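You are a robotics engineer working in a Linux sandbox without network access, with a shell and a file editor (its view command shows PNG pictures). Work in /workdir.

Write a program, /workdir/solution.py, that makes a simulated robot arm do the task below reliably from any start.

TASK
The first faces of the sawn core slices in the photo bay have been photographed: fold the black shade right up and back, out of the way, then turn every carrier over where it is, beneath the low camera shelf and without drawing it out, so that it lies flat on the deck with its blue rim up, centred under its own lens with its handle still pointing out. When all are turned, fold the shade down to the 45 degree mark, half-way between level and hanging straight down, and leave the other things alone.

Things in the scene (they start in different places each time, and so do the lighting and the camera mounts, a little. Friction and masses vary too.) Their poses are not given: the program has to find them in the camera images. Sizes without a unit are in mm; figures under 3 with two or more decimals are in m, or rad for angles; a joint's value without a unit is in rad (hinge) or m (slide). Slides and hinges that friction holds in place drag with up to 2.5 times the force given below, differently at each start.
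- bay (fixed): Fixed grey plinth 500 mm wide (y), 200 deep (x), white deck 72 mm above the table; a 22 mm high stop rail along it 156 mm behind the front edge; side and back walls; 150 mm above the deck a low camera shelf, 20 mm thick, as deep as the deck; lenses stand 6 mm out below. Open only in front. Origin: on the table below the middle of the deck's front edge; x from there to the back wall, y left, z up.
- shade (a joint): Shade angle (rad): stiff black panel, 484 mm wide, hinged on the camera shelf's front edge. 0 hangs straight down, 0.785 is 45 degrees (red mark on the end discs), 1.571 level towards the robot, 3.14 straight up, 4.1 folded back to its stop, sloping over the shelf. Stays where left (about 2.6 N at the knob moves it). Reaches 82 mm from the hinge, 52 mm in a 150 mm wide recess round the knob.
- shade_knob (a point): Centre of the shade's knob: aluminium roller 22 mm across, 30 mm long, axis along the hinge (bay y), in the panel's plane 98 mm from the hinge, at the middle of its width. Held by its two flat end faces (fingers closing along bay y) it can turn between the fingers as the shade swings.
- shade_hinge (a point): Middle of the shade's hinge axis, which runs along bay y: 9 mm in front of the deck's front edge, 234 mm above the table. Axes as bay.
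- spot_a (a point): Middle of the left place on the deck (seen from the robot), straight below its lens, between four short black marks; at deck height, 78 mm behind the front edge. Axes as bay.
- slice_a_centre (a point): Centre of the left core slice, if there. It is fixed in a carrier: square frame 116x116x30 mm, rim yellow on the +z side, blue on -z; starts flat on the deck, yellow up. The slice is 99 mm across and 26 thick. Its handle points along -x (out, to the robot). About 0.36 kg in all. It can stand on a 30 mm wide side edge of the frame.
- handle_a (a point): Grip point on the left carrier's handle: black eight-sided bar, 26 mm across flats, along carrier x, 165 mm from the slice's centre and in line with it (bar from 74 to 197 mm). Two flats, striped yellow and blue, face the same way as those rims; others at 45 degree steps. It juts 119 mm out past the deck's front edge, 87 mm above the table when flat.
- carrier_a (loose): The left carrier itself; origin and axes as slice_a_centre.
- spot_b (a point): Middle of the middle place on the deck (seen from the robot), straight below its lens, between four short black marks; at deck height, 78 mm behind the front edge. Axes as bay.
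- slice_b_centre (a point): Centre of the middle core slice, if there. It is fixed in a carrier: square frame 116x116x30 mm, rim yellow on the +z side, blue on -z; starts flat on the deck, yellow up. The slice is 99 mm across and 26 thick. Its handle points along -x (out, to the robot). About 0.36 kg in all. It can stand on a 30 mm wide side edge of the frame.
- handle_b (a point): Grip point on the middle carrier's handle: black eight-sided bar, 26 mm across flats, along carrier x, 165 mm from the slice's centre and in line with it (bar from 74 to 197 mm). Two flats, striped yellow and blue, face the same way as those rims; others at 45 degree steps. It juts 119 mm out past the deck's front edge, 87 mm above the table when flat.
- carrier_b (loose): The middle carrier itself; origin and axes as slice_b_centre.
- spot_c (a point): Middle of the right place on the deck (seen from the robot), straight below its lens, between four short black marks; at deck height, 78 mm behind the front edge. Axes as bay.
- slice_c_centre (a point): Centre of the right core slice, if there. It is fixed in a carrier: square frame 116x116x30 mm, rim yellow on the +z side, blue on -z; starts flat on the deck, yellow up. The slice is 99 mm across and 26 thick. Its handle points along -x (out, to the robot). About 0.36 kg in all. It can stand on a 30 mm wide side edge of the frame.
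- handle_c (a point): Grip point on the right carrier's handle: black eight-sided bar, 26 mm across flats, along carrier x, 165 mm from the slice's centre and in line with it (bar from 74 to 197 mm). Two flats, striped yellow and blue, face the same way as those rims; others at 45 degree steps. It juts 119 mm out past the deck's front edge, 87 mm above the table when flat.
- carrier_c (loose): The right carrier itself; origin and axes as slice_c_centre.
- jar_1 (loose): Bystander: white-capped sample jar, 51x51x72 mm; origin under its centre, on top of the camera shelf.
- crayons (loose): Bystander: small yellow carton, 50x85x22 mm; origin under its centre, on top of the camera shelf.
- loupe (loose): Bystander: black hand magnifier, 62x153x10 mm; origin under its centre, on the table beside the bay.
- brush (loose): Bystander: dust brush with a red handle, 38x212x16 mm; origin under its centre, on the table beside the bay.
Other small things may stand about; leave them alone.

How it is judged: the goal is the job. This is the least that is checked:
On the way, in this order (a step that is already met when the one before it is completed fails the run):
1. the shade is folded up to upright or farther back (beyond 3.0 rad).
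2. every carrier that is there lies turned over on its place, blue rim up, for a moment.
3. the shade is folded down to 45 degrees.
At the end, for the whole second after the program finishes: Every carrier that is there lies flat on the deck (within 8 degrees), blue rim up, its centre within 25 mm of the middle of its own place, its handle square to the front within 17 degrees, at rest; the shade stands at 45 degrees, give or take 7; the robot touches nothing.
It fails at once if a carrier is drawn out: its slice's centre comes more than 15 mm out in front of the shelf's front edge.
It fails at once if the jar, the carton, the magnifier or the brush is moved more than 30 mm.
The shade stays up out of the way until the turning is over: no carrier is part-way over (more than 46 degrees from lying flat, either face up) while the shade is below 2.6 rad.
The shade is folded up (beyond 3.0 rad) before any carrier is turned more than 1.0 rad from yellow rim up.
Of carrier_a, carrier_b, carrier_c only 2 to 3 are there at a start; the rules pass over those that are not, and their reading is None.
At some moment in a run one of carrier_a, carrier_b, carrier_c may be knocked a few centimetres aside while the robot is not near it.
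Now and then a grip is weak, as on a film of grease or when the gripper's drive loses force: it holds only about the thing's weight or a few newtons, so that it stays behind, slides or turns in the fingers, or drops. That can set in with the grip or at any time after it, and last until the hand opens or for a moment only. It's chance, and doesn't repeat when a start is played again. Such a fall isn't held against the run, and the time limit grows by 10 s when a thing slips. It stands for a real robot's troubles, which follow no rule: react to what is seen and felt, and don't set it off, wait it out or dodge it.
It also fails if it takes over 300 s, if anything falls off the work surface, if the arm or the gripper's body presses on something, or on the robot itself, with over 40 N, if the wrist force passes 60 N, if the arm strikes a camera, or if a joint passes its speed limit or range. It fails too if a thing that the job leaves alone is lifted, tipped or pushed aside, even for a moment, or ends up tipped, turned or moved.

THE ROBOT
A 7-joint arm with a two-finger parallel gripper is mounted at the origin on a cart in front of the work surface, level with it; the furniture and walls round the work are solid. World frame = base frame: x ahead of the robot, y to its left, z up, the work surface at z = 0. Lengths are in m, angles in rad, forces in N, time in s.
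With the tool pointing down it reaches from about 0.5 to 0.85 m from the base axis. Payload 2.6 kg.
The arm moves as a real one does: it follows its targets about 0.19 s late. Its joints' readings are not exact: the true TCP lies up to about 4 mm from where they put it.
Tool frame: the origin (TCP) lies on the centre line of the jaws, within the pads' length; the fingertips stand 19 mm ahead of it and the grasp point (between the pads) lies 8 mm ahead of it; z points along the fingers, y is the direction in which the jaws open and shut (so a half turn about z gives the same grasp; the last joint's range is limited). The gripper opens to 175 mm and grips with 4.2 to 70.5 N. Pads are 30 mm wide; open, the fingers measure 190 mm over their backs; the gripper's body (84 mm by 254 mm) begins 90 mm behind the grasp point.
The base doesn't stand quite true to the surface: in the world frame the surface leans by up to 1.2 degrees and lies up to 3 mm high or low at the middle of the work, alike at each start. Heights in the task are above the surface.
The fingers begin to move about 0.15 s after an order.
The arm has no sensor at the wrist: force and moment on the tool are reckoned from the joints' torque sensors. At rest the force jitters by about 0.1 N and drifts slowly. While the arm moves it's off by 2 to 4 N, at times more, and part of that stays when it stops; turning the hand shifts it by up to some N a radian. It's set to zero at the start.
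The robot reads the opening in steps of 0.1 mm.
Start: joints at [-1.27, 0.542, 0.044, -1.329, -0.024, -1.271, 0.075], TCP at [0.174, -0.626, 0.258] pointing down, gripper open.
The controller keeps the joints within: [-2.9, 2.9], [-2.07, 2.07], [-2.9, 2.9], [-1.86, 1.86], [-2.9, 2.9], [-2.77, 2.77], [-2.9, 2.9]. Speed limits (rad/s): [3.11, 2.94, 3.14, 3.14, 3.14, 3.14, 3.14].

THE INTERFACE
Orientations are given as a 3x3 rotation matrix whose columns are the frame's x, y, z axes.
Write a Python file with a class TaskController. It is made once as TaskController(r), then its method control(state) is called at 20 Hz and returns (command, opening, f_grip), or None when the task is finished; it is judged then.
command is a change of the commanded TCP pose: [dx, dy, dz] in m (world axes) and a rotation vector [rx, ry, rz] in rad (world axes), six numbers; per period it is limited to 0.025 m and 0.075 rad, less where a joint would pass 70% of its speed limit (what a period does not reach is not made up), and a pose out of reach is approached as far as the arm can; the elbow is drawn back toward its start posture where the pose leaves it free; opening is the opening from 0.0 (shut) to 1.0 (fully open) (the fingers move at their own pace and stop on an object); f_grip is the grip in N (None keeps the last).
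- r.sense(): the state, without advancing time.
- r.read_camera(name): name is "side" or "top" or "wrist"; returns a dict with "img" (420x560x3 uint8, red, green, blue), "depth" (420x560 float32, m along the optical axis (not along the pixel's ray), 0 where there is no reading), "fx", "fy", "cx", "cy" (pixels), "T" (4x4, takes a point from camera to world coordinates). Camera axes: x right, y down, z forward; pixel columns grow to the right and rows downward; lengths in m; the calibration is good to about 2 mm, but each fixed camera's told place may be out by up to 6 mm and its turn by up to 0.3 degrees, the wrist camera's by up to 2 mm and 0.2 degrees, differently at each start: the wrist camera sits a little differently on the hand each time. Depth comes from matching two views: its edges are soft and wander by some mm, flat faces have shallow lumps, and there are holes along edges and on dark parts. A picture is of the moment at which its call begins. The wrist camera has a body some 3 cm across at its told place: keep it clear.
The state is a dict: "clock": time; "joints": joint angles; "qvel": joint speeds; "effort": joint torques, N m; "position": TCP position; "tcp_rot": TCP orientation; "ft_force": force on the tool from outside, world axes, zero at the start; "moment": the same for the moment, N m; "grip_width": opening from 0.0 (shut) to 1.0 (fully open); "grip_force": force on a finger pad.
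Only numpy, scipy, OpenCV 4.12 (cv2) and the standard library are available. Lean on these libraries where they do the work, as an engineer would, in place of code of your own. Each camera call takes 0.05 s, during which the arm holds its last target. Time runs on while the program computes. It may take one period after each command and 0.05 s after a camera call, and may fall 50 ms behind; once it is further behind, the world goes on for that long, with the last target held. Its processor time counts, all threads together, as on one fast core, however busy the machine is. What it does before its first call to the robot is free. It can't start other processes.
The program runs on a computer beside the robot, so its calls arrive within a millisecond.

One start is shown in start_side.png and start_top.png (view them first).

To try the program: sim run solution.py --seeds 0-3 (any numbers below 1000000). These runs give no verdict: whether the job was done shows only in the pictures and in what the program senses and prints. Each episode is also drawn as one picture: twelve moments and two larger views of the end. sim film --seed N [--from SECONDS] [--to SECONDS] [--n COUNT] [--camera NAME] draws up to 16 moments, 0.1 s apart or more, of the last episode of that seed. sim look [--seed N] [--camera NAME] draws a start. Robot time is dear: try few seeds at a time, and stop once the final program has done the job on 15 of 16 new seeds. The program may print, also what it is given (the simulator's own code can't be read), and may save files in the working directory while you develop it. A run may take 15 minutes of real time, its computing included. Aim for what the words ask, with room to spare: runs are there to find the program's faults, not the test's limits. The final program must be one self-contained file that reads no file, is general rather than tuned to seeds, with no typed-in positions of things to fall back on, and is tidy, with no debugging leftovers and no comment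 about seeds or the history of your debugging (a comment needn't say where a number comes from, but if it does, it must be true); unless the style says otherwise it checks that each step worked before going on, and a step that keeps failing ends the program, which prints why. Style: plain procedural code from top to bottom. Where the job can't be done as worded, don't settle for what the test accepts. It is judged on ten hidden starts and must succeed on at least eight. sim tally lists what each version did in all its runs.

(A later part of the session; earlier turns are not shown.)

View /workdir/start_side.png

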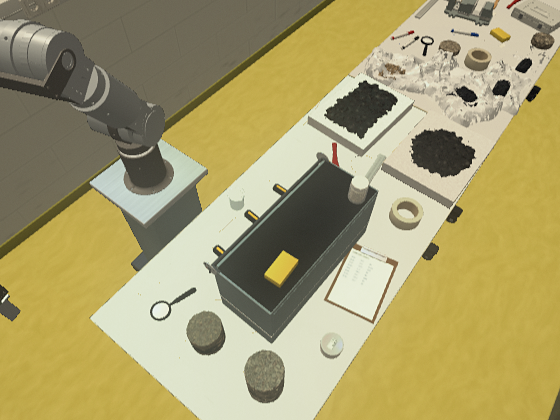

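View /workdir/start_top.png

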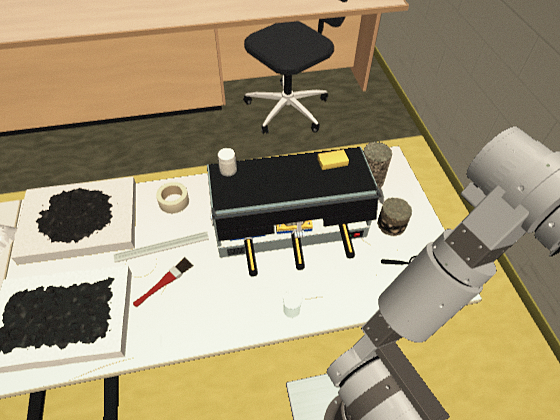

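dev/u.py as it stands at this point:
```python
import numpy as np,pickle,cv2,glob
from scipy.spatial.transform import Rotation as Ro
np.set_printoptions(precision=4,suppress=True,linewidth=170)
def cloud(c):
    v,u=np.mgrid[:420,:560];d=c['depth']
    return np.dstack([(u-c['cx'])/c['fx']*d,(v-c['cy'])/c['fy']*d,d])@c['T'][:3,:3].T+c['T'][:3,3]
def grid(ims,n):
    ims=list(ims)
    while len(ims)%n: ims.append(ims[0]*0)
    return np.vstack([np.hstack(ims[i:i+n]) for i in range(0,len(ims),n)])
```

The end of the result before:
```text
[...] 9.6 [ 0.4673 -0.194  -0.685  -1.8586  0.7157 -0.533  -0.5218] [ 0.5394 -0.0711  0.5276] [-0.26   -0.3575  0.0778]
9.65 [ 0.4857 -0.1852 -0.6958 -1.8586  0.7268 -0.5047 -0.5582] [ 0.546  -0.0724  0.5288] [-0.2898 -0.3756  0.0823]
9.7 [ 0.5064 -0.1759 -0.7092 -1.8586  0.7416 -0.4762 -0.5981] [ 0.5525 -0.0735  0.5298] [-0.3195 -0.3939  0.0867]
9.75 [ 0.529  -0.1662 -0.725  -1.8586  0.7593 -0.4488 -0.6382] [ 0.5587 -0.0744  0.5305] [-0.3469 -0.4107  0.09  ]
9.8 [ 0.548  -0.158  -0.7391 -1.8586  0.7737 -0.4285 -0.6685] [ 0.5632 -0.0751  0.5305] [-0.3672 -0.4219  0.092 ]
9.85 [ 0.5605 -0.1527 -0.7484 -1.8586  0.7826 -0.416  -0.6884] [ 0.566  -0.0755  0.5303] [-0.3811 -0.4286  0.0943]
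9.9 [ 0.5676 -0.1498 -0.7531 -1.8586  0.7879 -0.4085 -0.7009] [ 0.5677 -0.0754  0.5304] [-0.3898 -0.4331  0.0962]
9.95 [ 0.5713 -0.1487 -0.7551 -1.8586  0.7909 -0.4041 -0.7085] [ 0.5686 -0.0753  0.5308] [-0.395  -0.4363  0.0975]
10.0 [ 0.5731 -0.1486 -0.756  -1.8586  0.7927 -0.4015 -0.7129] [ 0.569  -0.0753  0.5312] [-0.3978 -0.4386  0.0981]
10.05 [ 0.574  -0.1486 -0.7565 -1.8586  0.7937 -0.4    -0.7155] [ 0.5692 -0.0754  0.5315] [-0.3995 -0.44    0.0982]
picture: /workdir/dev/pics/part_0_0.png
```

```bash
cd /workdir/dev; cat > k.py <<'E'
from u import *
from scipy.optimize import least_squares,minimize
AX=np.array([[0,0,1],[0,1,0],[0,0,1],[0,-1,0],[0,0,1],[0,-1,0],[0,0,1.]])
PT=np.array([[0,0,0],[0,0,.291],[0,.0833,.291],[0,.0833,.7923],[0,.0135,.7923],[0,.0135,1.1968],[0,-.037,1.1968],[0,-.037,1.5386]])
LIM=np.array([2.9,2.07,2.9,1.8586,2.9,2.77,2.9]);Q0=np.array([-1.27,0.542,0.044,-1.329,-0.024,-1.271,0.075])
def fk(q,pts=False):
    R=np.eye(3);p=np.zeros(3);A=[];O=[]
    for i in range(7):
        A.append(R@AX[i]);O.append(p);R=R@cv2.Rodrigues(AX[i]*q[i])[0];p=p+R@(PT[i+1]-PT[i])
    A=np.array(A);O=np.array(O)
    if pts:return O
    return p,R*[-1,-1,1],np.vstack([np.cross(A,p-O).T,A.T])
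def err(q,p,R):
    a,b,J=fk(q);return np.r_[p-a,cv2.Rodrigues(R@b.T)[0].ravel()],J
def tool(roll,pitch,flip,yaw=0):
    # roll>0: wrist to the left; pitch>0: wrist toward bay; flip=1: camera on bay side
    B=np.diag([1.,-1,-1]) if flip else np.diag([-1.,1,-1])
    return Ro.from_euler('ZXY',[yaw,-roll,pitch],degrees=True).as_matrix()@B
def step(q,p,R,g=.05):
    q=q.copy()
    for it in range(6):
        e,J=err(q,p,R);free=np.ones(7,bool);dq=np.zeros(7)
        for _ in range(3):
            Jf=J[:,free];Ji=Jf.T@np.linalg.inv(Jf@Jf.T+1e-4*np.eye(6));n=(Q0-q)[free]*(g if it==0 else 0)
            dq[free]=Ji@(e-J[:,~free]@dq[~free])+n-Ji@Jf@n
            b=(abs(q+dq)>LIM+1e-9)&free
            if not b.any():break
            dq[b]=(np.clip(q+dq,-LIM,LIM)-q)[b];free&=~b
        q+=dq*min(1,.1/max(abs(dq).max(),1e-9))
    return q
def go(q,p,R,n=30):
    a,b,_=fk(q);rv=Ro.from_matrix(R@b.T).as_rotvec()
    for t in np.linspace(0,1,n+1)[1:]: q=step(q,a+t*(p-a),Ro.from_rotvec(rv*t).as_matrix()@b)
    return q
def need(p,R,flip):
    out=[]
    q=np.array([0,.1,0,-1.9,0,-1.1,0]);q[6]=0 if flip else -3.1
    q00=q
    r={}
    for s in(1,-1):
      q=q00.copy()
      for q3 in np.arange(0,2.6,.1)*s:
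        q[2]=q3;f=[0,1,3,4,5,6]
        for i in range(25):
            e,J=err(q,p,R);d=np.linalg.lstsq(J[:,f],e,rcond=1e-4)[0];q[f]+=d*min(1,.3/max(1e-9,abs(d).max()))
            if abs(e).max()<1e-6:break
        r[round(q3,1)]=q.copy() if abs(e).max()<1e-4 else q*np.nan
    return r
if __name__=='__main__':
    np.set_printoptions(precision=2)
    ks=[-2.4,-2.,-1.6,-1.2,-.8,-.4,0,.4,.8,1.2,1.6,2.0,2.4];print(ks)
    for name,p,ro,pi in [('knob',[.512,.03,.14],0,-14),('knob',[.53,.05,.146],0,-5),('knob',[.443,.03,.234],0,0),('knob',[.472,.03,.165],0,5)]+[('h',[.475,y,.09],ro,0) for y in(-.13,.03,.19) for ro in(-45,-22,0,22,45)]:
        r=need(np.array(p),tool(ro,pi,1),1);print(name,p,ro,pi,np.array([r[k][3] for k in ks]))
E
python3 k.py
```

View /workdir/dev/o.png

```text
[-2.4, -2.0, -1.6, -1.2, -0.8, -0.4, 0, 0.4, 0.8, 1.2, 1.6, 2.0, 2.4]
knob [0.512, 0.03, 0.14] 0 -14 [-1.9  -1.84 -1.82 -1.84 -1.9  -1.99 -2.09 -2.19 -2.27 -2.33 -2.38 -2.4  -2.38]
knob [0.53, 0.05, 0.146] 0 -5 [-1.7  -1.65 -1.63 -1.65 -1.71 -1.79 -1.89 -1.98 -2.06 -2.13 -2.18 -2.2  -2.18]
knob [0.443, 0.03, 0.234] 0 0 [-1.73 -1.69 -1.68 -1.71 -1.77 -1.84 -1.92 -1.99 -2.06 -2.11 -2.13 -2.14 -2.12]
knob [0.472, 0.03, 0.165] 0 5 [-1.68 -1.63 -1.62 -1.64 -1.7  -1.78 -1.86 -1.95 -2.03 -2.09 -2.14 -2.16 -2.15]
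h [0.475, -0.13, 0.09] -45 0 [-1.59 -1.47 -1.44 -1.44 -1.48 -1.54 -1.62 -1.71 -1.8  -1.89 -1.96 -1.99 -1.98]
h [0.475, -0.13, 0.09] -22 0 [-1.67 -1.61 -1.59 -1.6  -1.64 -1.71 -1.8  -1.89 -1.98 -2.06 -2.13 -2.15 -2.13]
h [0.475, -0.13, 0.09] 0 0 [-1.77 -1.72 -1.7  -1.72 -1.77 -1.86 -1.96 -2.06 -2.14 -2.21 -2.26 -2.27 -2.25]
h [0.475, -0.13, 0.09] 22 0 [-1.83 -1.79 -1.77 -1.8  -1.88 -2.   -2.1  -2.18 -2.25 -2.3  -2.33 -2.34 -2.32]
h [0.475, -0.13, 0.09] 45 0 [-1.83 -1.79 -1.78 -1.82 -1.94 -2.04 -2.13 -2.2  -2.26 -2.31 -2.34 -2.34 -2.32]
h [0.475, 0.03, 0.09] -45 0 [  nan -1.71 -1.67 -1.67 -1.71 -1.77 -1.84 -1.93 -2.02 -2.1  -2.19 -2.23 -2.22]
h [0.475, 0.03, 0.09] -22 0 [-1.82 -1.76 -1.73 -1.74 -1.78 -1.85 -1.93 -2.03 -2.12 -2.2  -2.27 -2.3  -2.29]
h [0.475, 0.03, 0.09] 0 0 [-1.81 -1.77 -1.74 -1.76 -1.82 -1.9  -2.   -2.1  -2.19 -2.25 -2.3  -2.31 -2.29]
h [0.475, 0.03, 0.09] 22 0 [-1.77 -1.72 -1.71 -1.74 -1.81 -1.92 -2.01 -2.1  -2.18 -2.23 -2.26 -2.27 -2.24]
h [0.475, 0.03, 0.09] 45 0 [-1.67 -1.63 -1.63 -1.67 -1.76 -1.85 -1.94 -2.02 -2.09 -2.14 -2.17 -2.17   nan]
h [0.475, 0.19, 0.09] -45 0 [-2.11 -1.84 -1.79 -1.78 -1.81 -1.87 -1.94 -2.02 -2.1  -2.2  -2.32 -2.36 -2.34]
h [0.475, 0.19, 0.09] -22 0 [-1.85 -1.78 -1.75 -1.75 -1.79 -1.86 -1.94 -2.04 -2.13 -2.23 -2.3  -2.32 -2.31]
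h [0.475, 0.19, 0.09] 0 0 [-1.72 -1.67 -1.65 -1.67 -1.72 -1.81 -1.91 -2.01 -2.1  -2.17 -2.21 -2.22 -2.2 ]
h [0.475, 0.19, 0.09] 22 0 [-1.57 -1.53 -1.52 -1.54 -1.61 -1.71 -1.8  -1.9  -1.97 -2.03 -2.07 -2.07 -2.05]
h [0.475, 0.19, 0.09] 45 0 [-1.4  -1.36 -1.36 -1.39 -1.46 -1.55 -1.64 -1.73 -1.81 -1.86 -1.89 -1.89   nan]
```

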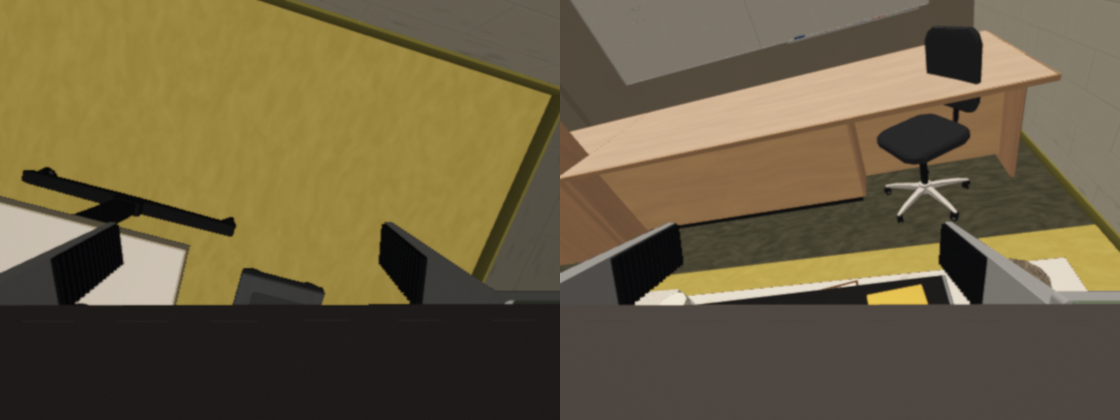

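```bash
cd /workdir/dev; cat > k2.py <<'E'
from k import *
def rng(v): 
    return '%.1f..%.1f'%(min(v),max(v)) if v else '-'
for bx in(.55,.6):
 for y in(-.14,-.06,.03,.1,.18,.25):
  for ro in(-67,-45,-22,0,22,45,67):
    z=.09 if abs(ro)<30 else .13
    r=need(np.array([bx-.08,y,z]),tool(ro,2,1),1)
    ok=[k for k in sorted(r) if abs(r[k][3])<1.858 and k>-1.7 and k<1.3]
    s=' '.join('%.1f:%.2f'%(k,r[k][6]) for k in ok if round(k*10)%4==0 or k==ok[-1])
    r1=need(np.array([bx-.1,y,z]),tool(ro,-3,1),1)
    print(bx,y,ro,'| flip1 best q4 %.2f |'%np.nanmax([r1[k][3] for k in r1]),s)
E
python3 k2.py
```

```text
0.55 -0.14 -67 | flip1 best q4 -1.37 | -1.6:-1.52 -1.2:-1.46 -0.8:-1.34 -0.4:-1.19 0.0:-1.03 0.4:-0.85 0.8:-0.62 1.2:-0.33
0.55 -0.14 -45 | flip1 best q4 -1.50 | -1.6:-1.52 -1.2:-1.40 -0.8:-1.25 -0.4:-1.08 0.0:-0.91 0.4:-0.73 0.8:-0.52 1.2:-0.24
0.55 -0.14 -22 | flip1 best q4 -1.67 | -1.6:-1.45 -1.2:-1.31 -0.8:-1.12 -0.4:-0.91 0.0:-0.70 0.3:-0.54
0.55 -0.14 0 | flip1 best q4 -1.80 | -1.6:-1.30 -1.2:-1.09 -0.8:-0.79 -0.4:-0.48
0.55 -0.14 22 | flip1 best q4 -1.87 | -1.6:-1.06 -1.2:-0.75 -0.9:-0.39
0.55 -0.14 45 | flip1 best q4 -1.88 | -1.6:-0.73 -1.2:-0.25 -1.1:-0.09
0.55 -0.14 67 | flip1 best q4 -1.85 | -1.6:-0.41 -1.2:0.10 -1.0:0.45
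0.55 -0.06 -67 | flip1 best q4 -1.53 | -1.6:-1.52 -1.2:-1.48 -0.8:-1.35 -0.4:-1.21 0.0:-1.05 0.4:-0.87 0.8:-0.65 1.2:-0.34
0.55 -0.06 -45 | flip1 best q4 -1.64 | -1.6:-1.48 -1.2:-1.37 -0.8:-1.21 -0.4:-1.05 0.0:-0.89 0.4:-0.71 0.6:-0.62
0.55 -0.06 -22 | flip1 best q4 -1.77 | -1.6:-1.37 -1.2:-1.23 -0.8:-1.03 -0.4:-0.82 0.0:-0.61
0.55 -0.06 0 | flip1 best q4 -1.84 | -1.6:-1.16 -1.2:-0.95 -0.8:-0.64 -0.5:-0.40
0.55 -0.06 22 | flip1 best q4 -1.87 | -1.6:-0.89 -1.2:-0.57 -0.8:-0.10
0.55 -0.06 45 | flip1 best q4 -1.82 | -1.6:-0.55 -1.2:-0.12 -0.8:0.42
0.55 -0.06 67 | flip1 best q4 -1.76 | -1.6:-0.28 -1.2:0.17 -0.8:0.69 -0.6:0.90
0.55 0.03 -67 | flip1 best q4 -1.68 | -1.6:-1.43 -1.2:-1.44 -0.8:-1.34 -0.4:-1.21 0.0:-1.07 0.4:-0.91 0.6:-0.81
0.55 0.03 -45 | flip1 best q4 -1.76 | -1.6:-1.38 -1.2:-1.29 -0.8:-1.15 -0.4:-1.00 0.0:-0.85 0.1:-0.81
0.55 0.03 -22 | flip1 best q4 -1.84 | -1.6:-1.23 -1.2:-1.10 -0.8:-0.91 -0.4:-0.71 -0.3:-0.65
0.55 0.03 0 | flip1 best q4 -1.85 | -1.6:-0.98 -1.2:-0.76 -0.8:-0.46 -0.6:-0.30
0.55 0.03 22 | flip1 best q4 -1.81 | -1.6:-0.68 -1.2:-0.37 -0.8:0.06 -0.6:0.27
0.55 0.03 45 | flip1 best q4 -1.72 | -1.6:-0.37 -1.2:0.01 -0.8:0.46 -0.4:0.80 -0.3:0.87
0.55 0.03 67 | flip1 best q4 -1.63 | -1.6:-0.15 -1.2:0.23 -0.8:0.66 -0.4:0.99 0.0:1.22 0.1:1.26
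0.55 0.1 -67 | flip1 best q4 -1.77 | -1.6:-1.27 -1.2:-1.37 -0.8:-1.31 -0.4:-1.21 0.0:-1.08 0.2:-1.01
0.55 0.1 -45 | flip1 best q4 -1.83 | -1.6:-1.26 -1.2:-1.20 -0.8:-1.08 -0.4:-0.95 -0.1:-0.85
0.55 0.1 -22 | flip1 best q4 -1.86 | -1.6:-1.09 -1.2:-0.98 -0.8:-0.80 -0.4:-0.60
0.55 0.1 0 | flip1 best q4 -1.83 | -1.6:-0.82 -1.2:-0.61 -0.8:-0.32 -0.5:-0.08
0.55 0.1 22 | flip1 best q4 -1.74 | -1.6:-0.52 -1.2:-0.23 -0.8:0.16 -0.4:0.53 -0.3:0.60
0.55 0.1 45 | flip1 best q4 -1.61 | -1.6:-0.24 -1.2:0.10 -0.8:0.49 -0.4:0.81 0.0:1.04 0.3:1.17
0.55 0.1 67 | flip1 best q4 -1.51 | -1.6:-0.05 -1.2:0.28 -0.8:0.65 -0.4:0.96 0.0:1.19 0.4:1.37 0.8:1.55 0.9:1.60
0.55 0.18 -67 | flip1 best q4 -1.85 | -1.6:-1.04 -1.2:-1.26 -0.8:-1.25 -0.4:-1.18 -0.2:-1.14
0.55 0.18 -45 | flip1 best q4 -1.87 | -1.6:-1.09 -1.2:-1.08 -0.8:-0.99 -0.4:-0.88 -0.3:-0.85
0.55 0.18 -22 | flip1 best q4 -1.86 | -1.6:-0.92 -1.2:-0.83 -0.8:-0.67 -0.4:-0.47
0.55 0.18 0 | flip1 best q4 -1.76 | -1.6:-0.63 -1.2:-0.44 -0.8:-0.16 -0.4:0.14 -0.2:0.28
0.55 0.18 22 | flip1 best q4 -1.63 | -1.6:-0.34 -1.2:-0.07 -0.8:0.27 -0.4:0.60 0.0:0.86 0.2:0.97
0.55 0.18 45 | flip1 best q4 -1.46 | -1.6:-0.09 -1.2:0.20 -0.8:0.53 -0.4:0.82 0.0:1.05 0.4:1.23 0.8:1.40 1.2:1.58
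0.55 0.18 67 | flip1 best q4 -1.33 | -1.6:0.06 -1.2:0.34 -0.8:0.65 -0.4:0.92 0.0:1.15 0.4:1.35 0.8:1.54 1.2:1.75
0.55 0.25 -67 | flip1 best q4 -1.90 | -1.6:-0.82 -1.2:-1.14 -0.8:-1.19 -0.4:-1.15
0.55 0.25 -45 | flip1 best q4 -1.88 | -1.6:-0.92 -1.2:-0.96 -0.8:-0.90 -0.4:-0.81
0.55 0.25 -22 | flip1 best q4 -1.82 | -1.6:-0.75 -1.2:-0.68 -0.8:-0.54 -0.4:-0.35 -0.2:-0.25
0.55 0.25 0 | flip1 best q4 -1.68 | -1.6:-0.46 -1.2:-0.29 -0.8:-0.03 -0.4:0.26 0.0:0.53 0.1:0.59
0.55 0.25 22 | flip1 best q4 -1.51 | -1.6:-0.18 -1.2:0.05 -0.8:0.35 -0.4:0.65 0.0:0.91 0.4:1.11 0.8:1.30
0.55 0.25 45 | flip1 best q4 -1.31 | -1.6:0.03 -1.2:0.28 -0.8:0.57 -0.4:0.83 0.0:1.05 0.4:1.24 0.8:1.42 1.2:1.60
0.55 0.25 67 | flip1 best q4 -1.16 | -1.6:0.16 -1.2:0.39 -0.8:0.65 -0.4:0.90 0.0:1.12 0.4:1.32 0.8:1.51 1.2:1.72
0.6 -0.14 -67 | flip1 best q4 -1.25 | -1.6:-1.25 -1.2:-1.28 -0.8:-1.21 -0.4:-1.09 0.0:-0.95 0.4:-0.78 0.8:-0.57 1.2:-0.29
0.6 -0.14 -45 | flip1 best q4 -1.39 | -1.6:-1.34 -1.2:-1.28 -0.8:-1.15 -0.4:-1.00 0.0:-0.84 0.4:-0.67 0.8:-0.46 1.2:-0.18
0.6 -0.14 -22 | flip1 best q4 -1.55 | -1.6:-1.32 -1.2:-1.21 -0.8:-1.04 -0.4:-0.85 0.0:-0.64 0.4:-0.43 0.8:-0.19 0.9:-0.12
0.6 -0.14 0 | flip1 best q4 -1.67 | -1.6:-1.19 -1.2:-1.01 -0.8:-0.75 -0.4:-0.46 0.0:-0.18 0.2:-0.06
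0.6 -0.14 22 | flip1 best q4 -1.75 | -1.6:-0.97 -1.2:-0.69 -0.8:-0.27 -0.4:0.17
0.6 -0.14 45 | flip1 best q4 -1.75 | -1.6:-0.66 -1.2:-0.24 -0.8:0.32 -0.5:0.63
0.6 -0.14 67 | flip1 best q4 -1.73 | -1.6:-0.34 -1.2:0.13 -0.8:0.69 -0.5:0.97
0.6 -0.06 -67 | flip1 best q4 -1.42 | -1.6:-1.24 -1.2:-1.30 -0.8:-1.23 -0.4:-1.11 0.0:-0.97 0.4:-0.81 0.8:-0.59 1.2:-0.29
0.6 -0.06 -45 | flip1 best q4 -1.52 | -1.6:-1.30 -1.2:-1.24 -0.8:-1.12 -0.4:-0.98 0.0:-0.82 0.4:-0.65 0.8:-0.43 1.2:-0.14
0.6 -0.06 -22 | flip1 best q4 -1.65 | -1.6:-1.24 -1.2:-1.13 -0.8:-0.96 -0.4:-0.77 0.0:-0.56 0.4:-0.35 0.5:-0.29
0.6 -0.06 0 | flip1 best q4 -1.72 | -1.6:-1.07 -1.2:-0.88 -0.8:-0.61 -0.4:-0.31 0.0:-0.04
0.6 -0.06 22 | flip1 best q4 -1.74 | -1.6:-0.82 -1.2:-0.53 -0.8:-0.12 -0.4:0.28 -0.3:0.37
0.6 -0.06 45 | flip1 best q4 -1.70 | -1.6:-0.50 -1.2:-0.12 -0.8:0.36 -0.4:0.72 -0.2:0.84
0.6 -0.06 67 | flip1 best q4 -1.65 | -1.6:-0.23 -1.2:0.18 -0.8:0.65 -0.4:0.98 0.0:1.18
0.6 0.03 -67 | flip1 best q4 -1.56 | -1.6:-1.16 -1.2:-1.27 -0.8:-1.22 -0.4:-1.12 0.0:-0.99 0.4:-0.83 0.8:-0.62 1.2:-0.30
0.6 0.03 -45 | flip1 best q4 -1.64 | -1.6:-1.21 -1.2:-1.17 -0.8:-1.06 -0.4:-0.93 0.0:-0.78 0.4:-0.61 0.7:-0.46
0.6 0.03 -22 | flip1 best q4 -1.71 | -1.6:-1.12 -1.2:-1.02 -0.8:-0.85 -0.4:-0.66 0.0:-0.45 0.2:-0.35
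0.6 0.03 0 | flip1 best q4 -1.72 | -1.6:-0.90 -1.2:-0.72 -0.8:-0.45 -0.4:-0.15 0.0:0.12
0.6 0.03 22 | flip1 best q4 -1.69 | -1.6:-0.63 -1.2:-0.35 -0.8:0.02 -0.4:0.39 -0.1:0.61
0.6 0.03 45 | flip1 best q4 -1.60 | -1.6:-0.34 -1.2:0.01 -0.8:0.41 -0.4:0.74 0.0:0.96 0.3:1.09
0.6 0.03 67 | flip1 best q4 -1.52 | -1.6:-0.11 -1.2:0.24 -0.8:0.62 -0.4:0.93 0.0:1.14 0.4:1.31 0.8:1.45
0.6 0.1 -67 | flip1 best q4 -1.65 | -1.6:-1.04 -1.2:-1.21 -0.8:-1.19 -0.4:-1.11 0.0:-1.00 0.4:-0.86 0.8:-0.65
0.6 0.1 -45 | flip1 best q4 -1.70 | -1.6:-1.11 -1.2:-1.09 -0.8:-1.00 -0.4:-0.88 0.0:-0.74 0.4:-0.58 0.5:-0.54
0.6 0.1 -22 | flip1 best q4 -1.74 | -1.6:-0.99 -1.2:-0.91 -0.8:-0.75 -0.4:-0.56 0.0:-0.35 0.2:-0.25
0.6 0.1 0 | flip1 best q4 -1.70 | -1.6:-0.76 -1.2:-0.58 -0.8:-0.32 -0.4:-0.03 0.0:0.25 0.1:0.31
0.6 0.1 22 | flip1 best q4 -1.62 | -1.6:-0.48 -1.2:-0.22 -0.8:0.13 -0.4:0.47 0.0:0.73 0.3:0.89
0.6 0.1 45 | flip1 best q4 -1.50 | -1.6:-0.21 -1.2:0.09 -0.8:0.45 -0.4:0.75 0.0:0.97 0.4:1.14 0.8:1.30 1.0:1.38
0.6 0.1 67 | flip1 best q4 -1.40 | -1.6:-0.02 -1.2:0.28 -0.8:0.61 -0.4:0.90 0.0:1.12 0.4:1.29 0.8:1.45 1.2:1.62
0.6 0.18 -67 | flip1 best q4 -1.73 | -1.6:-0.86 -1.2:-1.11 -0.8:-1.14 -0.4:-1.09 0.0:-1.00 0.4:-0.88 0.5:-0.84
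0.6 0.18 -45 | flip1 best q4 -1.75 | -1.6:-0.96 -1.2:-0.99 -0.8:-0.92 -0.4:-0.81 0.0:-0.69 0.3:-0.58
0.6 0.18 -22 | flip1 best q4 -1.73 | -1.6:-0.83 -1.2:-0.77 -0.8:-0.62 -0.4:-0.44 0.0:-0.23 0.2:-0.12
0.6 0.18 0 | flip1 best q4 -1.64 | -1.6:-0.59 -1.2:-0.42 -0.8:-0.17 -0.4:0.11 0.0:0.38 0.3:0.56
0.6 0.18 22 | flip1 best q4 -1.51 | -1.6:-0.31 -1.2:-0.07 -0.8:0.23 -0.4:0.54 0.0:0.80 0.4:1.01 0.8:1.19
0.6 0.18 45 | flip1 best q4 -1.35 | -1.6:-0.07 -1.2:0.19 -0.8:0.49 -0.4:0.76 0.0:0.98 0.4:1.16 0.8:1.33 1.2:1.50
0.6 0.18 67 | flip1 best q4 -1.22 | -1.6:0.09 -1.2:0.34 -0.8:0.61 -0.4:0.87 0.0:1.08 0.4:1.26 0.8:1.43 1.2:1.61
0.6 0.25 -67 | flip1 best q4 -1.77 | -1.6:-0.70 -1.2:-1.01 -0.8:-1.08 -0.4:-1.06 0.0:-0.99 0.4:-0.89
0.6 0.25 -45 | flip1 best q4 -1.76 | -1.6:-0.82 -1.2:-0.88 -0.8:-0.83 -0.4:-0.74 0.0:-0.63 0.3:-0.52
0.6 0.25 -22 | flip1 best q4 -1.70 | -1.6:-0.68 -1.2:-0.63 -0.8:-0.50 -0.4:-0.32 0.0:-0.11 0.3:0.06
0.6 0.25 0 | flip1 best q4 -1.57 | -1.6:-0.43 -1.2:-0.27 -0.8:-0.04 -0.4:0.23 0.0:0.49 0.4:0.73 0.6:0.85
0.6 0.25 22 | flip1 best q4 -1.40 | -1.6:-0.16 -1.2:0.05 -0.8:0.32 -0.4:0.60 0.0:0.84 0.4:1.05 0.8:1.24 1.2:1.42
0.6 0.25 45 | flip1 best q4 -1.20 | -1.6:0.05 -1.2:0.28 -0.8:0.53 -0.4:0.77 0.0:0.98 0.4:1.17 0.8:1.34 1.2:1.51
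0.6 0.25 67 | flip1 best q4 -1.04 | -1.6:0.18 -1.2:0.39 -0.8:0.62 -0.4:0.84 0.0:1.04 0.4:1.22 0.8:1.39 1.2:1.56
```

```bash
cd /workdir; cat > dev/base.py <<'E'
import numpy as np, cv2, pickle
from scipy.spatial.transform import Rotation as Ro
def pose(R=np.eye(3),p=(0,0,0)):
    T=np.eye(4);T[:3,:3]=R;T[:3,3]=p;return T
def rv(R): return cv2.Rodrigues(np.ascontiguousarray(R))[0].ravel()
def rot(v): return cv2.Rodrigues(np.array(v,float))[0]
def diff(A,B): return np.r_[A[:3,3]-B[:3,3],Ro.from_matrix(A[:3,:3]@B[:3,:3].T).as_rotvec()]
def shift(T,d): return pose(rot(d[3:])@T[:3,:3],T[:3,3]+d[:3])
def tool(roll,pitch): return Ro.from_euler('XY',[-roll,pitch],degrees=True).as_matrix()@np.diag([1.,-1,-1])
def cloud(c):
    v,u=np.mgrid[:420,:560];d=np.where(c['depth']>0,c['depth'],np.nan)
    return np.dstack([(u-c['cx'])/c['fx']*d,(v-c['cy'])/c['fy']*d,d])@c['T'][:3,:3].T+c['T'][:3,3]
def coarse(c):
    p=cloud(c);m=(abs(p[...,2])<.02)&(p[...,0]>.3)&(p[...,0]<.9)&(abs(p[...,1])<.45);q=p[m]
    for t in(.02,.008,.004,.003):
        k=np.linalg.lstsq(np.c_[q[:,:2],np.ones(len(q))],q[:,2],rcond=None)[0];q=q[abs(q[:,:2]@k[:2]+k[2]-q[:,2])<t]
    h=p[...,2]-p[...,:2]@k[:2]-k[2]
    m=(abs(h-.242)<.008)&(p[...,0]>.4)&(p[...,0]<1)&(abs(p[...,1])<.45)
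    m=cv2.morphologyEx(m.astype(np.uint8),cv2.MORPH_OPEN,np.ones((3,3)))>0
    (cx,cy),(w,hh),a=cv2.minAreaRect((p[m][:,:2]*1000).astype(np.float32))
    if w>hh:a-=90
    a=np.radians(a);return np.array([cx/1e3-.095*np.cos(a),cy/1e3-.095*np.sin(a),a])
class Base:
    def __init__(s,r):
        s.r=r;s.st=r.sense();s.h=[s.now()]*6;s.op=1.;s.f=None;s.log=[];s.pics=[];s.g=s.job()
    def now(s): return pose(s.st['tcp_rot'],s.st['position'])
    def control(s,st):
        s.st=st;s.log.append((st,s.h[-1]));o=next(s.g,None)
        if o is None: pickle.dump((s.B,s.pics,s.log),open('/workdir/dev/d.pkl','wb'))
        return o
    def send(s,T):
        e=sum(w*diff(s.now(),H) for w,H in zip((.08,.12,.2,.3,.3),s.h[:5]))
        db=np.array([.001]*3+[.003]*3);e=.15*(e-np.clip(e,-db,db))
        s.h=[shift(H,e) for H in s.h];d=diff(T,s.h[-1]);s.h=s.h[1:]+[T]
        return d,s.op,s.f
    def wait(s,t):
        T=s.h[-1]
        for i in range(int(t*20)): yield s.send(T)
    def move(s,T,v=.15,w=.5):
        A=s.h[-1];d=diff(T,A);n=int(20*max(.4,np.linalg.norm(d[:3])/v,np.linalg.norm(d[3:])/w))
        for i in range(1,n+1): yield s.send(shift(A,d*(.5-.5*np.cos(np.pi*i/n))))
    def path(s,f,t):
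        n=int(20*t)
        for i in range(1,n+1): yield s.send(f(.5-.5*np.cos(np.pi*i/n)))
    def snap(s,*names):
        yield from s.wait(.7)
        for n in names or ['wrist']:
            s.pics.append(s.r.read_camera(n));s.pics[-1]['st']=s.st
        print(round(s.st['clock'],1),s.st['joints'].round(2),diff(s.now(),s.h[-1]).round(4),s.st['ft_force'].round(1),round(s.st['grip_width']*175,1))
E
cp dev/base.py dev/p3.py; cat >> dev/p3.py <<'E'
class TaskController(Base):
    def job(s):
        b=(coarse(s.r.read_camera('top'))+coarse(s.r.read_camera('side')))/2;print(b)
        B=s.B=pose(rot([0,0,b[2]]),[b[0],b[1],0])
        yield from s.move(shift(s.h[-1],np.array([0.05,0.05,.18,0,0,0])),.25)
        yield from s.move(B@pose(tool(0,-25),[-.14,0,.42]),.25,.7);yield from s.snap()
        yield from s.move(B@pose(tool(0,-10),[-.13,0,.30]));yield from s.snap()
        yield from s.move(B@pose(tool(0,0),[-.12,0,.2]));yield from s.snap('wrist','side','top')
        yield from s.move(B@pose(tool(0,-10),[-.13,.17,.25]));yield from s.snap()
E
sim run dev/p3.py --seeds 2; cd dev; cat > v.py <<'E'
from u import *
B,P,L=pickle.load(open('d.pkl','rb'))
cv2.imwrite('o.png',cv2.resize(grid([p['img'][...,::-1] for p in P],2 if len(P)<7 else 3),None,fx=1.5 if len(P)<7 else 1,fy=1.5 if len(P)<7 else 1,interpolation=cv2.INTER_CUBIC))
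E
python3 v.py
```

View /workdir/dev/o.png

```text
seed 2: ran (10.45 s)
  peaks (forces smoothed over 0.04 s; joint_speed as a share of its limit): {'wrist_N': 3.2, 'joint_speed': 0.7}
  printed:
    [ 0.56209068  0.03700458 -0.11208586]
    4.2 [ 1.5  -0.24 -0.8  -1.86 -0.52 -1.18  0.93] [ 0.0045  0.0014  0.0044 -0.0009  0.0057 -0.0026] [-0.3  1.1  1.6] 175.0
    5.7 [ 1.05  0.26 -0.92 -1.81  0.2  -1.01  0.18] [ 0.0044  0.0023 -0.0001  0.0071 -0.0008  0.0032] [-0.7  1.4  1. ] 175.0
    7.1 [ 0.74  0.48 -0.73 -1.81  0.38 -1.   -0.04] [ 0.0016  0.0006 -0.0037  0.0034  0.0055  0.0005] [-0.9  1.1  0.1] 175.0
    9.1 [ 1.23  0.47 -0.84 -1.73  0.3  -0.95  0.42] [ 0.0016  0.002   0.0016 -0.0002 -0.0065 -0.002 ] [0.3 1.9 0.1] 175.0
seed 2 drawn, picture: /workdir/pics/film_14_2.png
1 run
```

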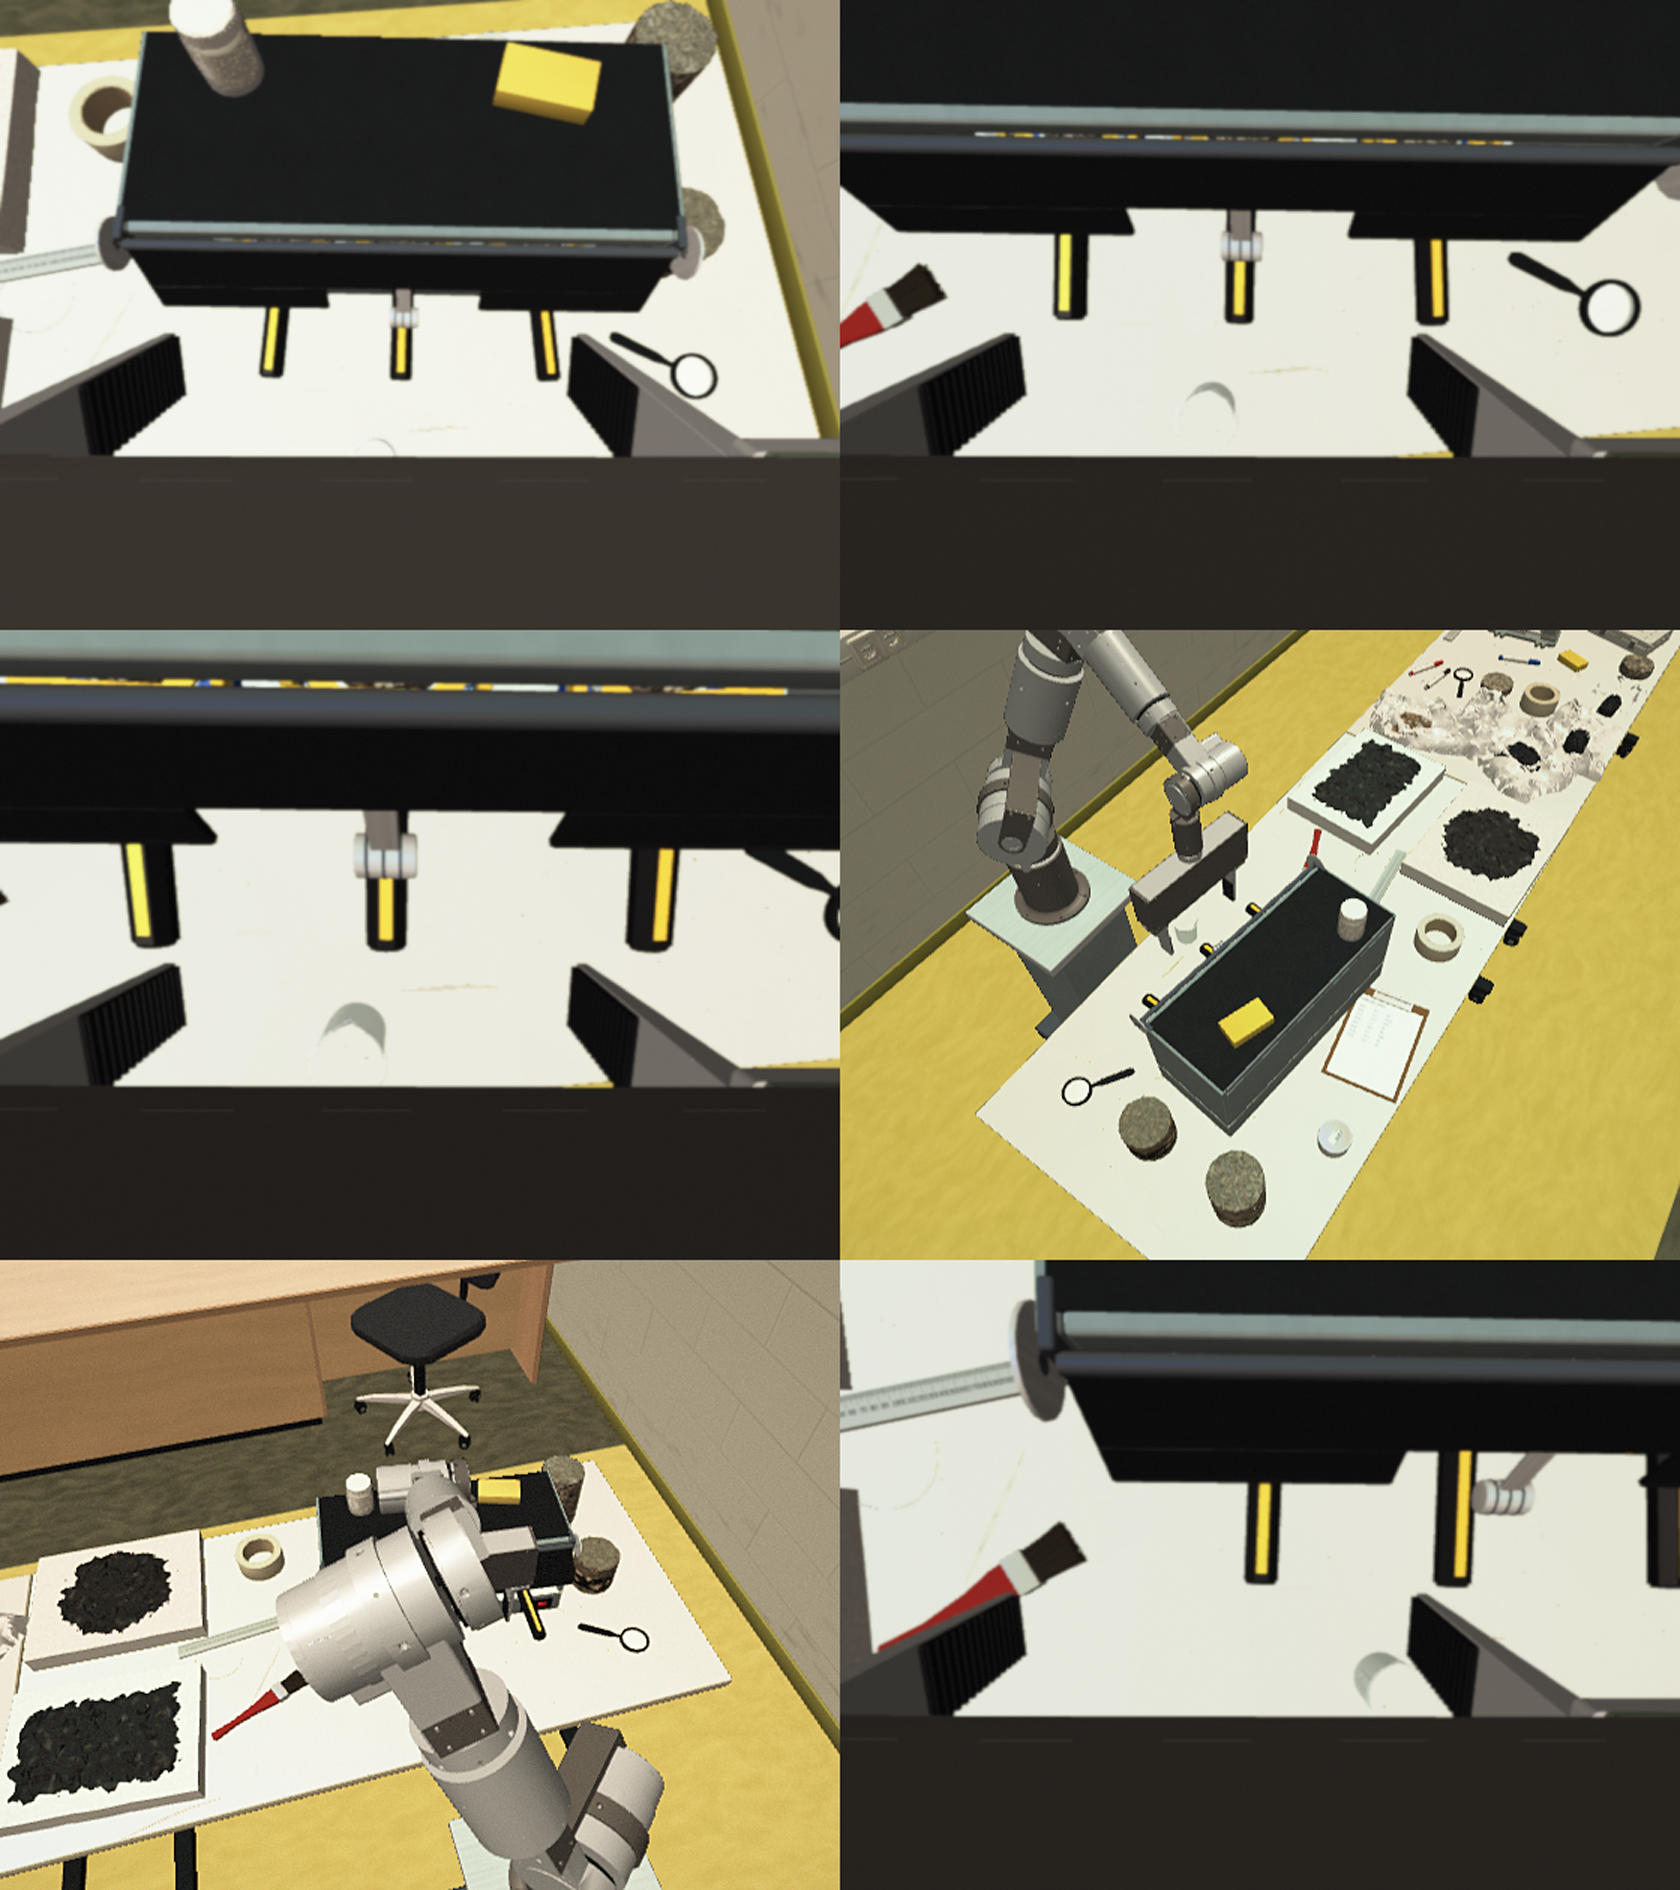

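```bash
cd /workdir/dev; cat > t.py <<'E'
from u import *
from base import diff,pose,cloud
B,P,L=pickle.load(open('d.pkl','rb'))
np.set_printoptions(precision=2)
for st,T in L[56::3]: print(round(st['clock'],2),st['joints'],(diff(pose(st['tcp_rot'],st['position']),T)*1000).round(1))
np.set_printoptions(precision=4)
ims=[]
for i in (0,1,2,5):
    c=P[i];p=(cloud(c)-B[:3,3])@B[:3,:3]
    m=(abs(p[...,2])<.015)&(p[...,0]<0)&(p[...,0]>-.27);q=p[m]
    for t in(.01,.004,.002,.002):
        k=np.linalg.lstsq(np.c_[q[:,:2],np.ones(len(q))],q[:,2],rcond=None)[0];q=q[abs(q[:,:2]@k[:2]+k[2]-q[:,2])<t]
    print(k,len(q),m.sum())
    m=(abs(p[...,2]-.242)<.015)&(p[...,0]>0.02);q=p[m]
    if len(q)>10:
      for t in(.01,.004,.002,.002):
        k=np.linalg.lstsq(np.c_[q[:,:2],np.ones(len(q))],q[:,2],rcond=None)[0];q=q[abs(q[:,:2]@k[:2]+k[2]-q[:,2])<t]
      print('  ',k,len(q),m.sum())
    d=cv2.applyColorMap(np.clip(np.nan_to_num(p[...,2])*900+10,0,255).astype(np.uint8),cv2.COLORMAP_TURBO);d[c['depth']==0]=0;ims.append(d)
c=P[2];p=(cloud(c)-c['st']['position'])@c['st']['tcp_rot']
for ax in (0,1):
  im=np.zeros((420,560,3),np.uint8)
  q=p[(c['depth']<.2)&(c['depth']>0)&(p[...,0]<.05)]
  for a in q: cv2.circle(im,(int(280+a[ax]*2500),int(100-a[2]*2500)),0,(255,255,255))
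  ims.append(im)
cv2.imwrite('o.png',grid(ims,2))
E
python3 t.py
```

View /workdir/dev/o.png

```text
2.9 [ 0.31 -0.24 -0.34 -1.86 -0.17 -1.2   0.44] [ -34.7 -100.9    7.8   48.8   55.7 -192.2]
3.05 [ 0.64 -0.27 -0.5  -1.86 -0.28 -1.21  0.59] [ -39.9 -111.2   10.    53.3   62.6 -211.5]
3.2 [ 0.96 -0.3  -0.62 -1.86 -0.38 -1.23  0.74] [ -33.7 -100.6   11.6   50.4   59.4 -185.5]
3.35 [ 1.18 -0.28 -0.68 -1.86 -0.44 -1.22  0.83] [ -18.8  -64.1   10.9   37.1   44.6 -114.9]
3.5 [ 1.32 -0.25 -0.71 -1.86 -0.47 -1.19  0.87] [ -6.7 -27.7   8.5  17.   26.3 -51.8]
3.65 [ 1.41 -0.24 -0.76 -1.86 -0.49 -1.18  0.9 ] [ -0.5  -8.1   6.3   4.9  14.7 -18.2]
3.8 [ 1.47 -0.24 -0.78 -1.86 -0.51 -1.18  0.92] [ 2.1 -0.5  5.3  2.1  9.3 -4.6]
3.95 [ 1.49 -0.24 -0.8  -1.86 -0.51 -1.18  0.93] [ 3.7  1.3  4.9  0.8  6.4 -1.7]
4.1 [ 1.5  -0.24 -0.8  -1.86 -0.52 -1.18  0.93] [ 4.4  1.4  4.5 -0.6  5.7 -2.5]
4.3 [ 1.5  -0.23 -0.8  -1.86 -0.52 -1.18  0.93] [ 4.2  1.7  8.7 -2.5 -4.  -2.4]
4.45 [ 1.5  -0.22 -0.82 -1.86 -0.5  -1.17  0.92] [  2.5   2.8  26.4  -5.3 -43.    2. ]
4.6 [ 1.51 -0.16 -0.9  -1.86 -0.4  -1.12  0.83] [ -1.3   4.   37.5  -7.7 -68.9   9.7]
4.75 [ 1.48  0.01 -1.05 -1.85 -0.17 -1.04  0.6 ] [-10.7  -1.2  33.6 -15.9 -57.6   6.3]
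4.9 [ 1.28  0.16 -1.02 -1.84  0.04 -1.01  0.37] [ -8.7  -1.2  26.3 -25.9 -47.1  -3.6]
5.05 [ 1.11  0.24 -0.95 -1.83  0.15 -1.    0.24] [ -3.6  -1.8   3.5 -16.   -5.4  -8.3]
5.2 [ 1.05  0.27 -0.92 -1.82  0.19 -1.    0.19] [ -0.6  -3.1  -7.6  -5.   14.7 -10.2]
5.35 [ 1.04  0.27 -0.92 -1.82  0.2  -1.    0.18] [ 2.8 -0.9 -5.5  3.3  9.3 -3.8]
5.5 [ 1.04  0.26 -0.92 -1.81  0.2  -1.    0.18] [ 4.7  2.2 -2.1  8.6  2.   2.1]
5.65 [ 1.05  0.26 -0.92 -1.81  0.2  -1.01  0.18] [ 4.5  2.5 -0.5  7.9 -0.2  3.4]
5.85 [ 1.06  0.26 -0.93 -1.81  0.19 -1.01  0.19] [  3.2   1.6   6.1   4.1 -11.4   2.6]
6.0 [ 1.04  0.27 -0.92 -1.82  0.2  -1.01  0.17] [ -0.3   1.1  28.2   0.4 -48.9   4.1]
6.15 [ 0.96  0.31 -0.87 -1.82  0.25 -1.    0.11] [ -2.5   2.2  41.8  -2.9 -72.    4.9]
6.3 [ 0.85  0.39 -0.81 -1.82  0.32 -1.    0.04] [ -2.2   1.8  32.6  -5.3 -56.2   2.6]
6.45 [ 0.76  0.46 -0.75 -1.82  0.36 -1.   -0.02] [-0.9  0.1  5.  -3.2 -7.9 -1.1]
6.6 [ 0.73  0.49 -0.73 -1.82  0.38 -1.   -0.04] [ 0.4 -0.9 -8.7 -0.6 14.9 -2.3]
6.75 [ 0.73  0.49 -0.73 -1.81  0.38 -1.   -0.04] [ 1.3 -0.3 -8.7  2.2 13.5 -0.8]
6.9 [ 0.73  0.48 -0.73 -1.81  0.38 -1.   -0.04] [ 1.8  1.1 -6.5  4.8  9.1  0.8]
7.05 [ 0.74  0.48 -0.73 -1.81  0.38 -1.   -0.04] [ 1.8  0.7 -4.2  3.8  5.9  0.7]
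7.35 [ 0.74  0.47 -0.74 -1.81  0.37 -1.   -0.04] [ 1.  -2.8 -3.3  2.8  8.1  0.1]
7.5 [ 0.75  0.47 -0.74 -1.81  0.37 -1.   -0.03] [ -0.1 -16.2  -6.9   3.7  22.4  -1.9]
7.65 [ 0.79  0.46 -0.75 -1.81  0.37 -1.    0.01] [ -0.7 -30.  -10.4   4.8  34.8  -3. ]
7.8 [ 0.87  0.45 -0.76 -1.81  0.36 -0.99  0.08] [ -1.1 -37.7 -12.2   5.8  41.7  -2.5]
7.95 [ 0.97  0.45 -0.78 -1.8   0.35 -0.97  0.17] [ -1.1 -37.6 -11.9   6.2  41.2  -1. ]
8.1 [ 1.07  0.45 -0.8  -1.78  0.33 -0.96  0.27] [ -1.  -29.6  -9.2   7.1  32.9   1.3]
8.25 [ 1.16  0.46 -0.82 -1.75  0.32 -0.95  0.35] [ -0.7 -15.9  -5.    6.8  19.    3.5]
8.4 [ 1.21  0.47 -0.83 -1.73  0.31 -0.95  0.4 ] [-0.2  0.8 -0.4  4.8  2.4  4.9]
8.55 [ 1.24  0.47 -0.84 -1.72  0.31 -0.95  0.43] [ 0.4 10.1  2.2  2.2 -8.2  3.5]
8.7 [ 1.24  0.47 -0.84 -1.72  0.3  -0.95  0.43] [  1.1   9.2   2.6   1.  -10.1   0.2]
8.85 [ 1.23  0.47 -0.84 -1.73  0.3  -0.95  0.43] [ 1.2  6.1  1.8 -0.3 -8.3 -1.1]
9.0 [ 1.23  0.47 -0.84 -1.73  0.3  -0.95  0.42] [ 1.4  3.1  1.6 -0.4 -6.9 -2.1]
[0.0109 0.02   0.0019] 30316 36446
   [0.0111 0.0201 0.2441] 28785 30525
[0.0107 0.0169 0.0021] 56477 62709
   [0.0094 0.0169 0.2443] 22826 22926
[0.0101 0.0156 0.0018] 64974 68928
[0.0109 0.0176 0.0021] 63158 66914
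   [-0.048   0.0171  0.2457] 2988 3016
```

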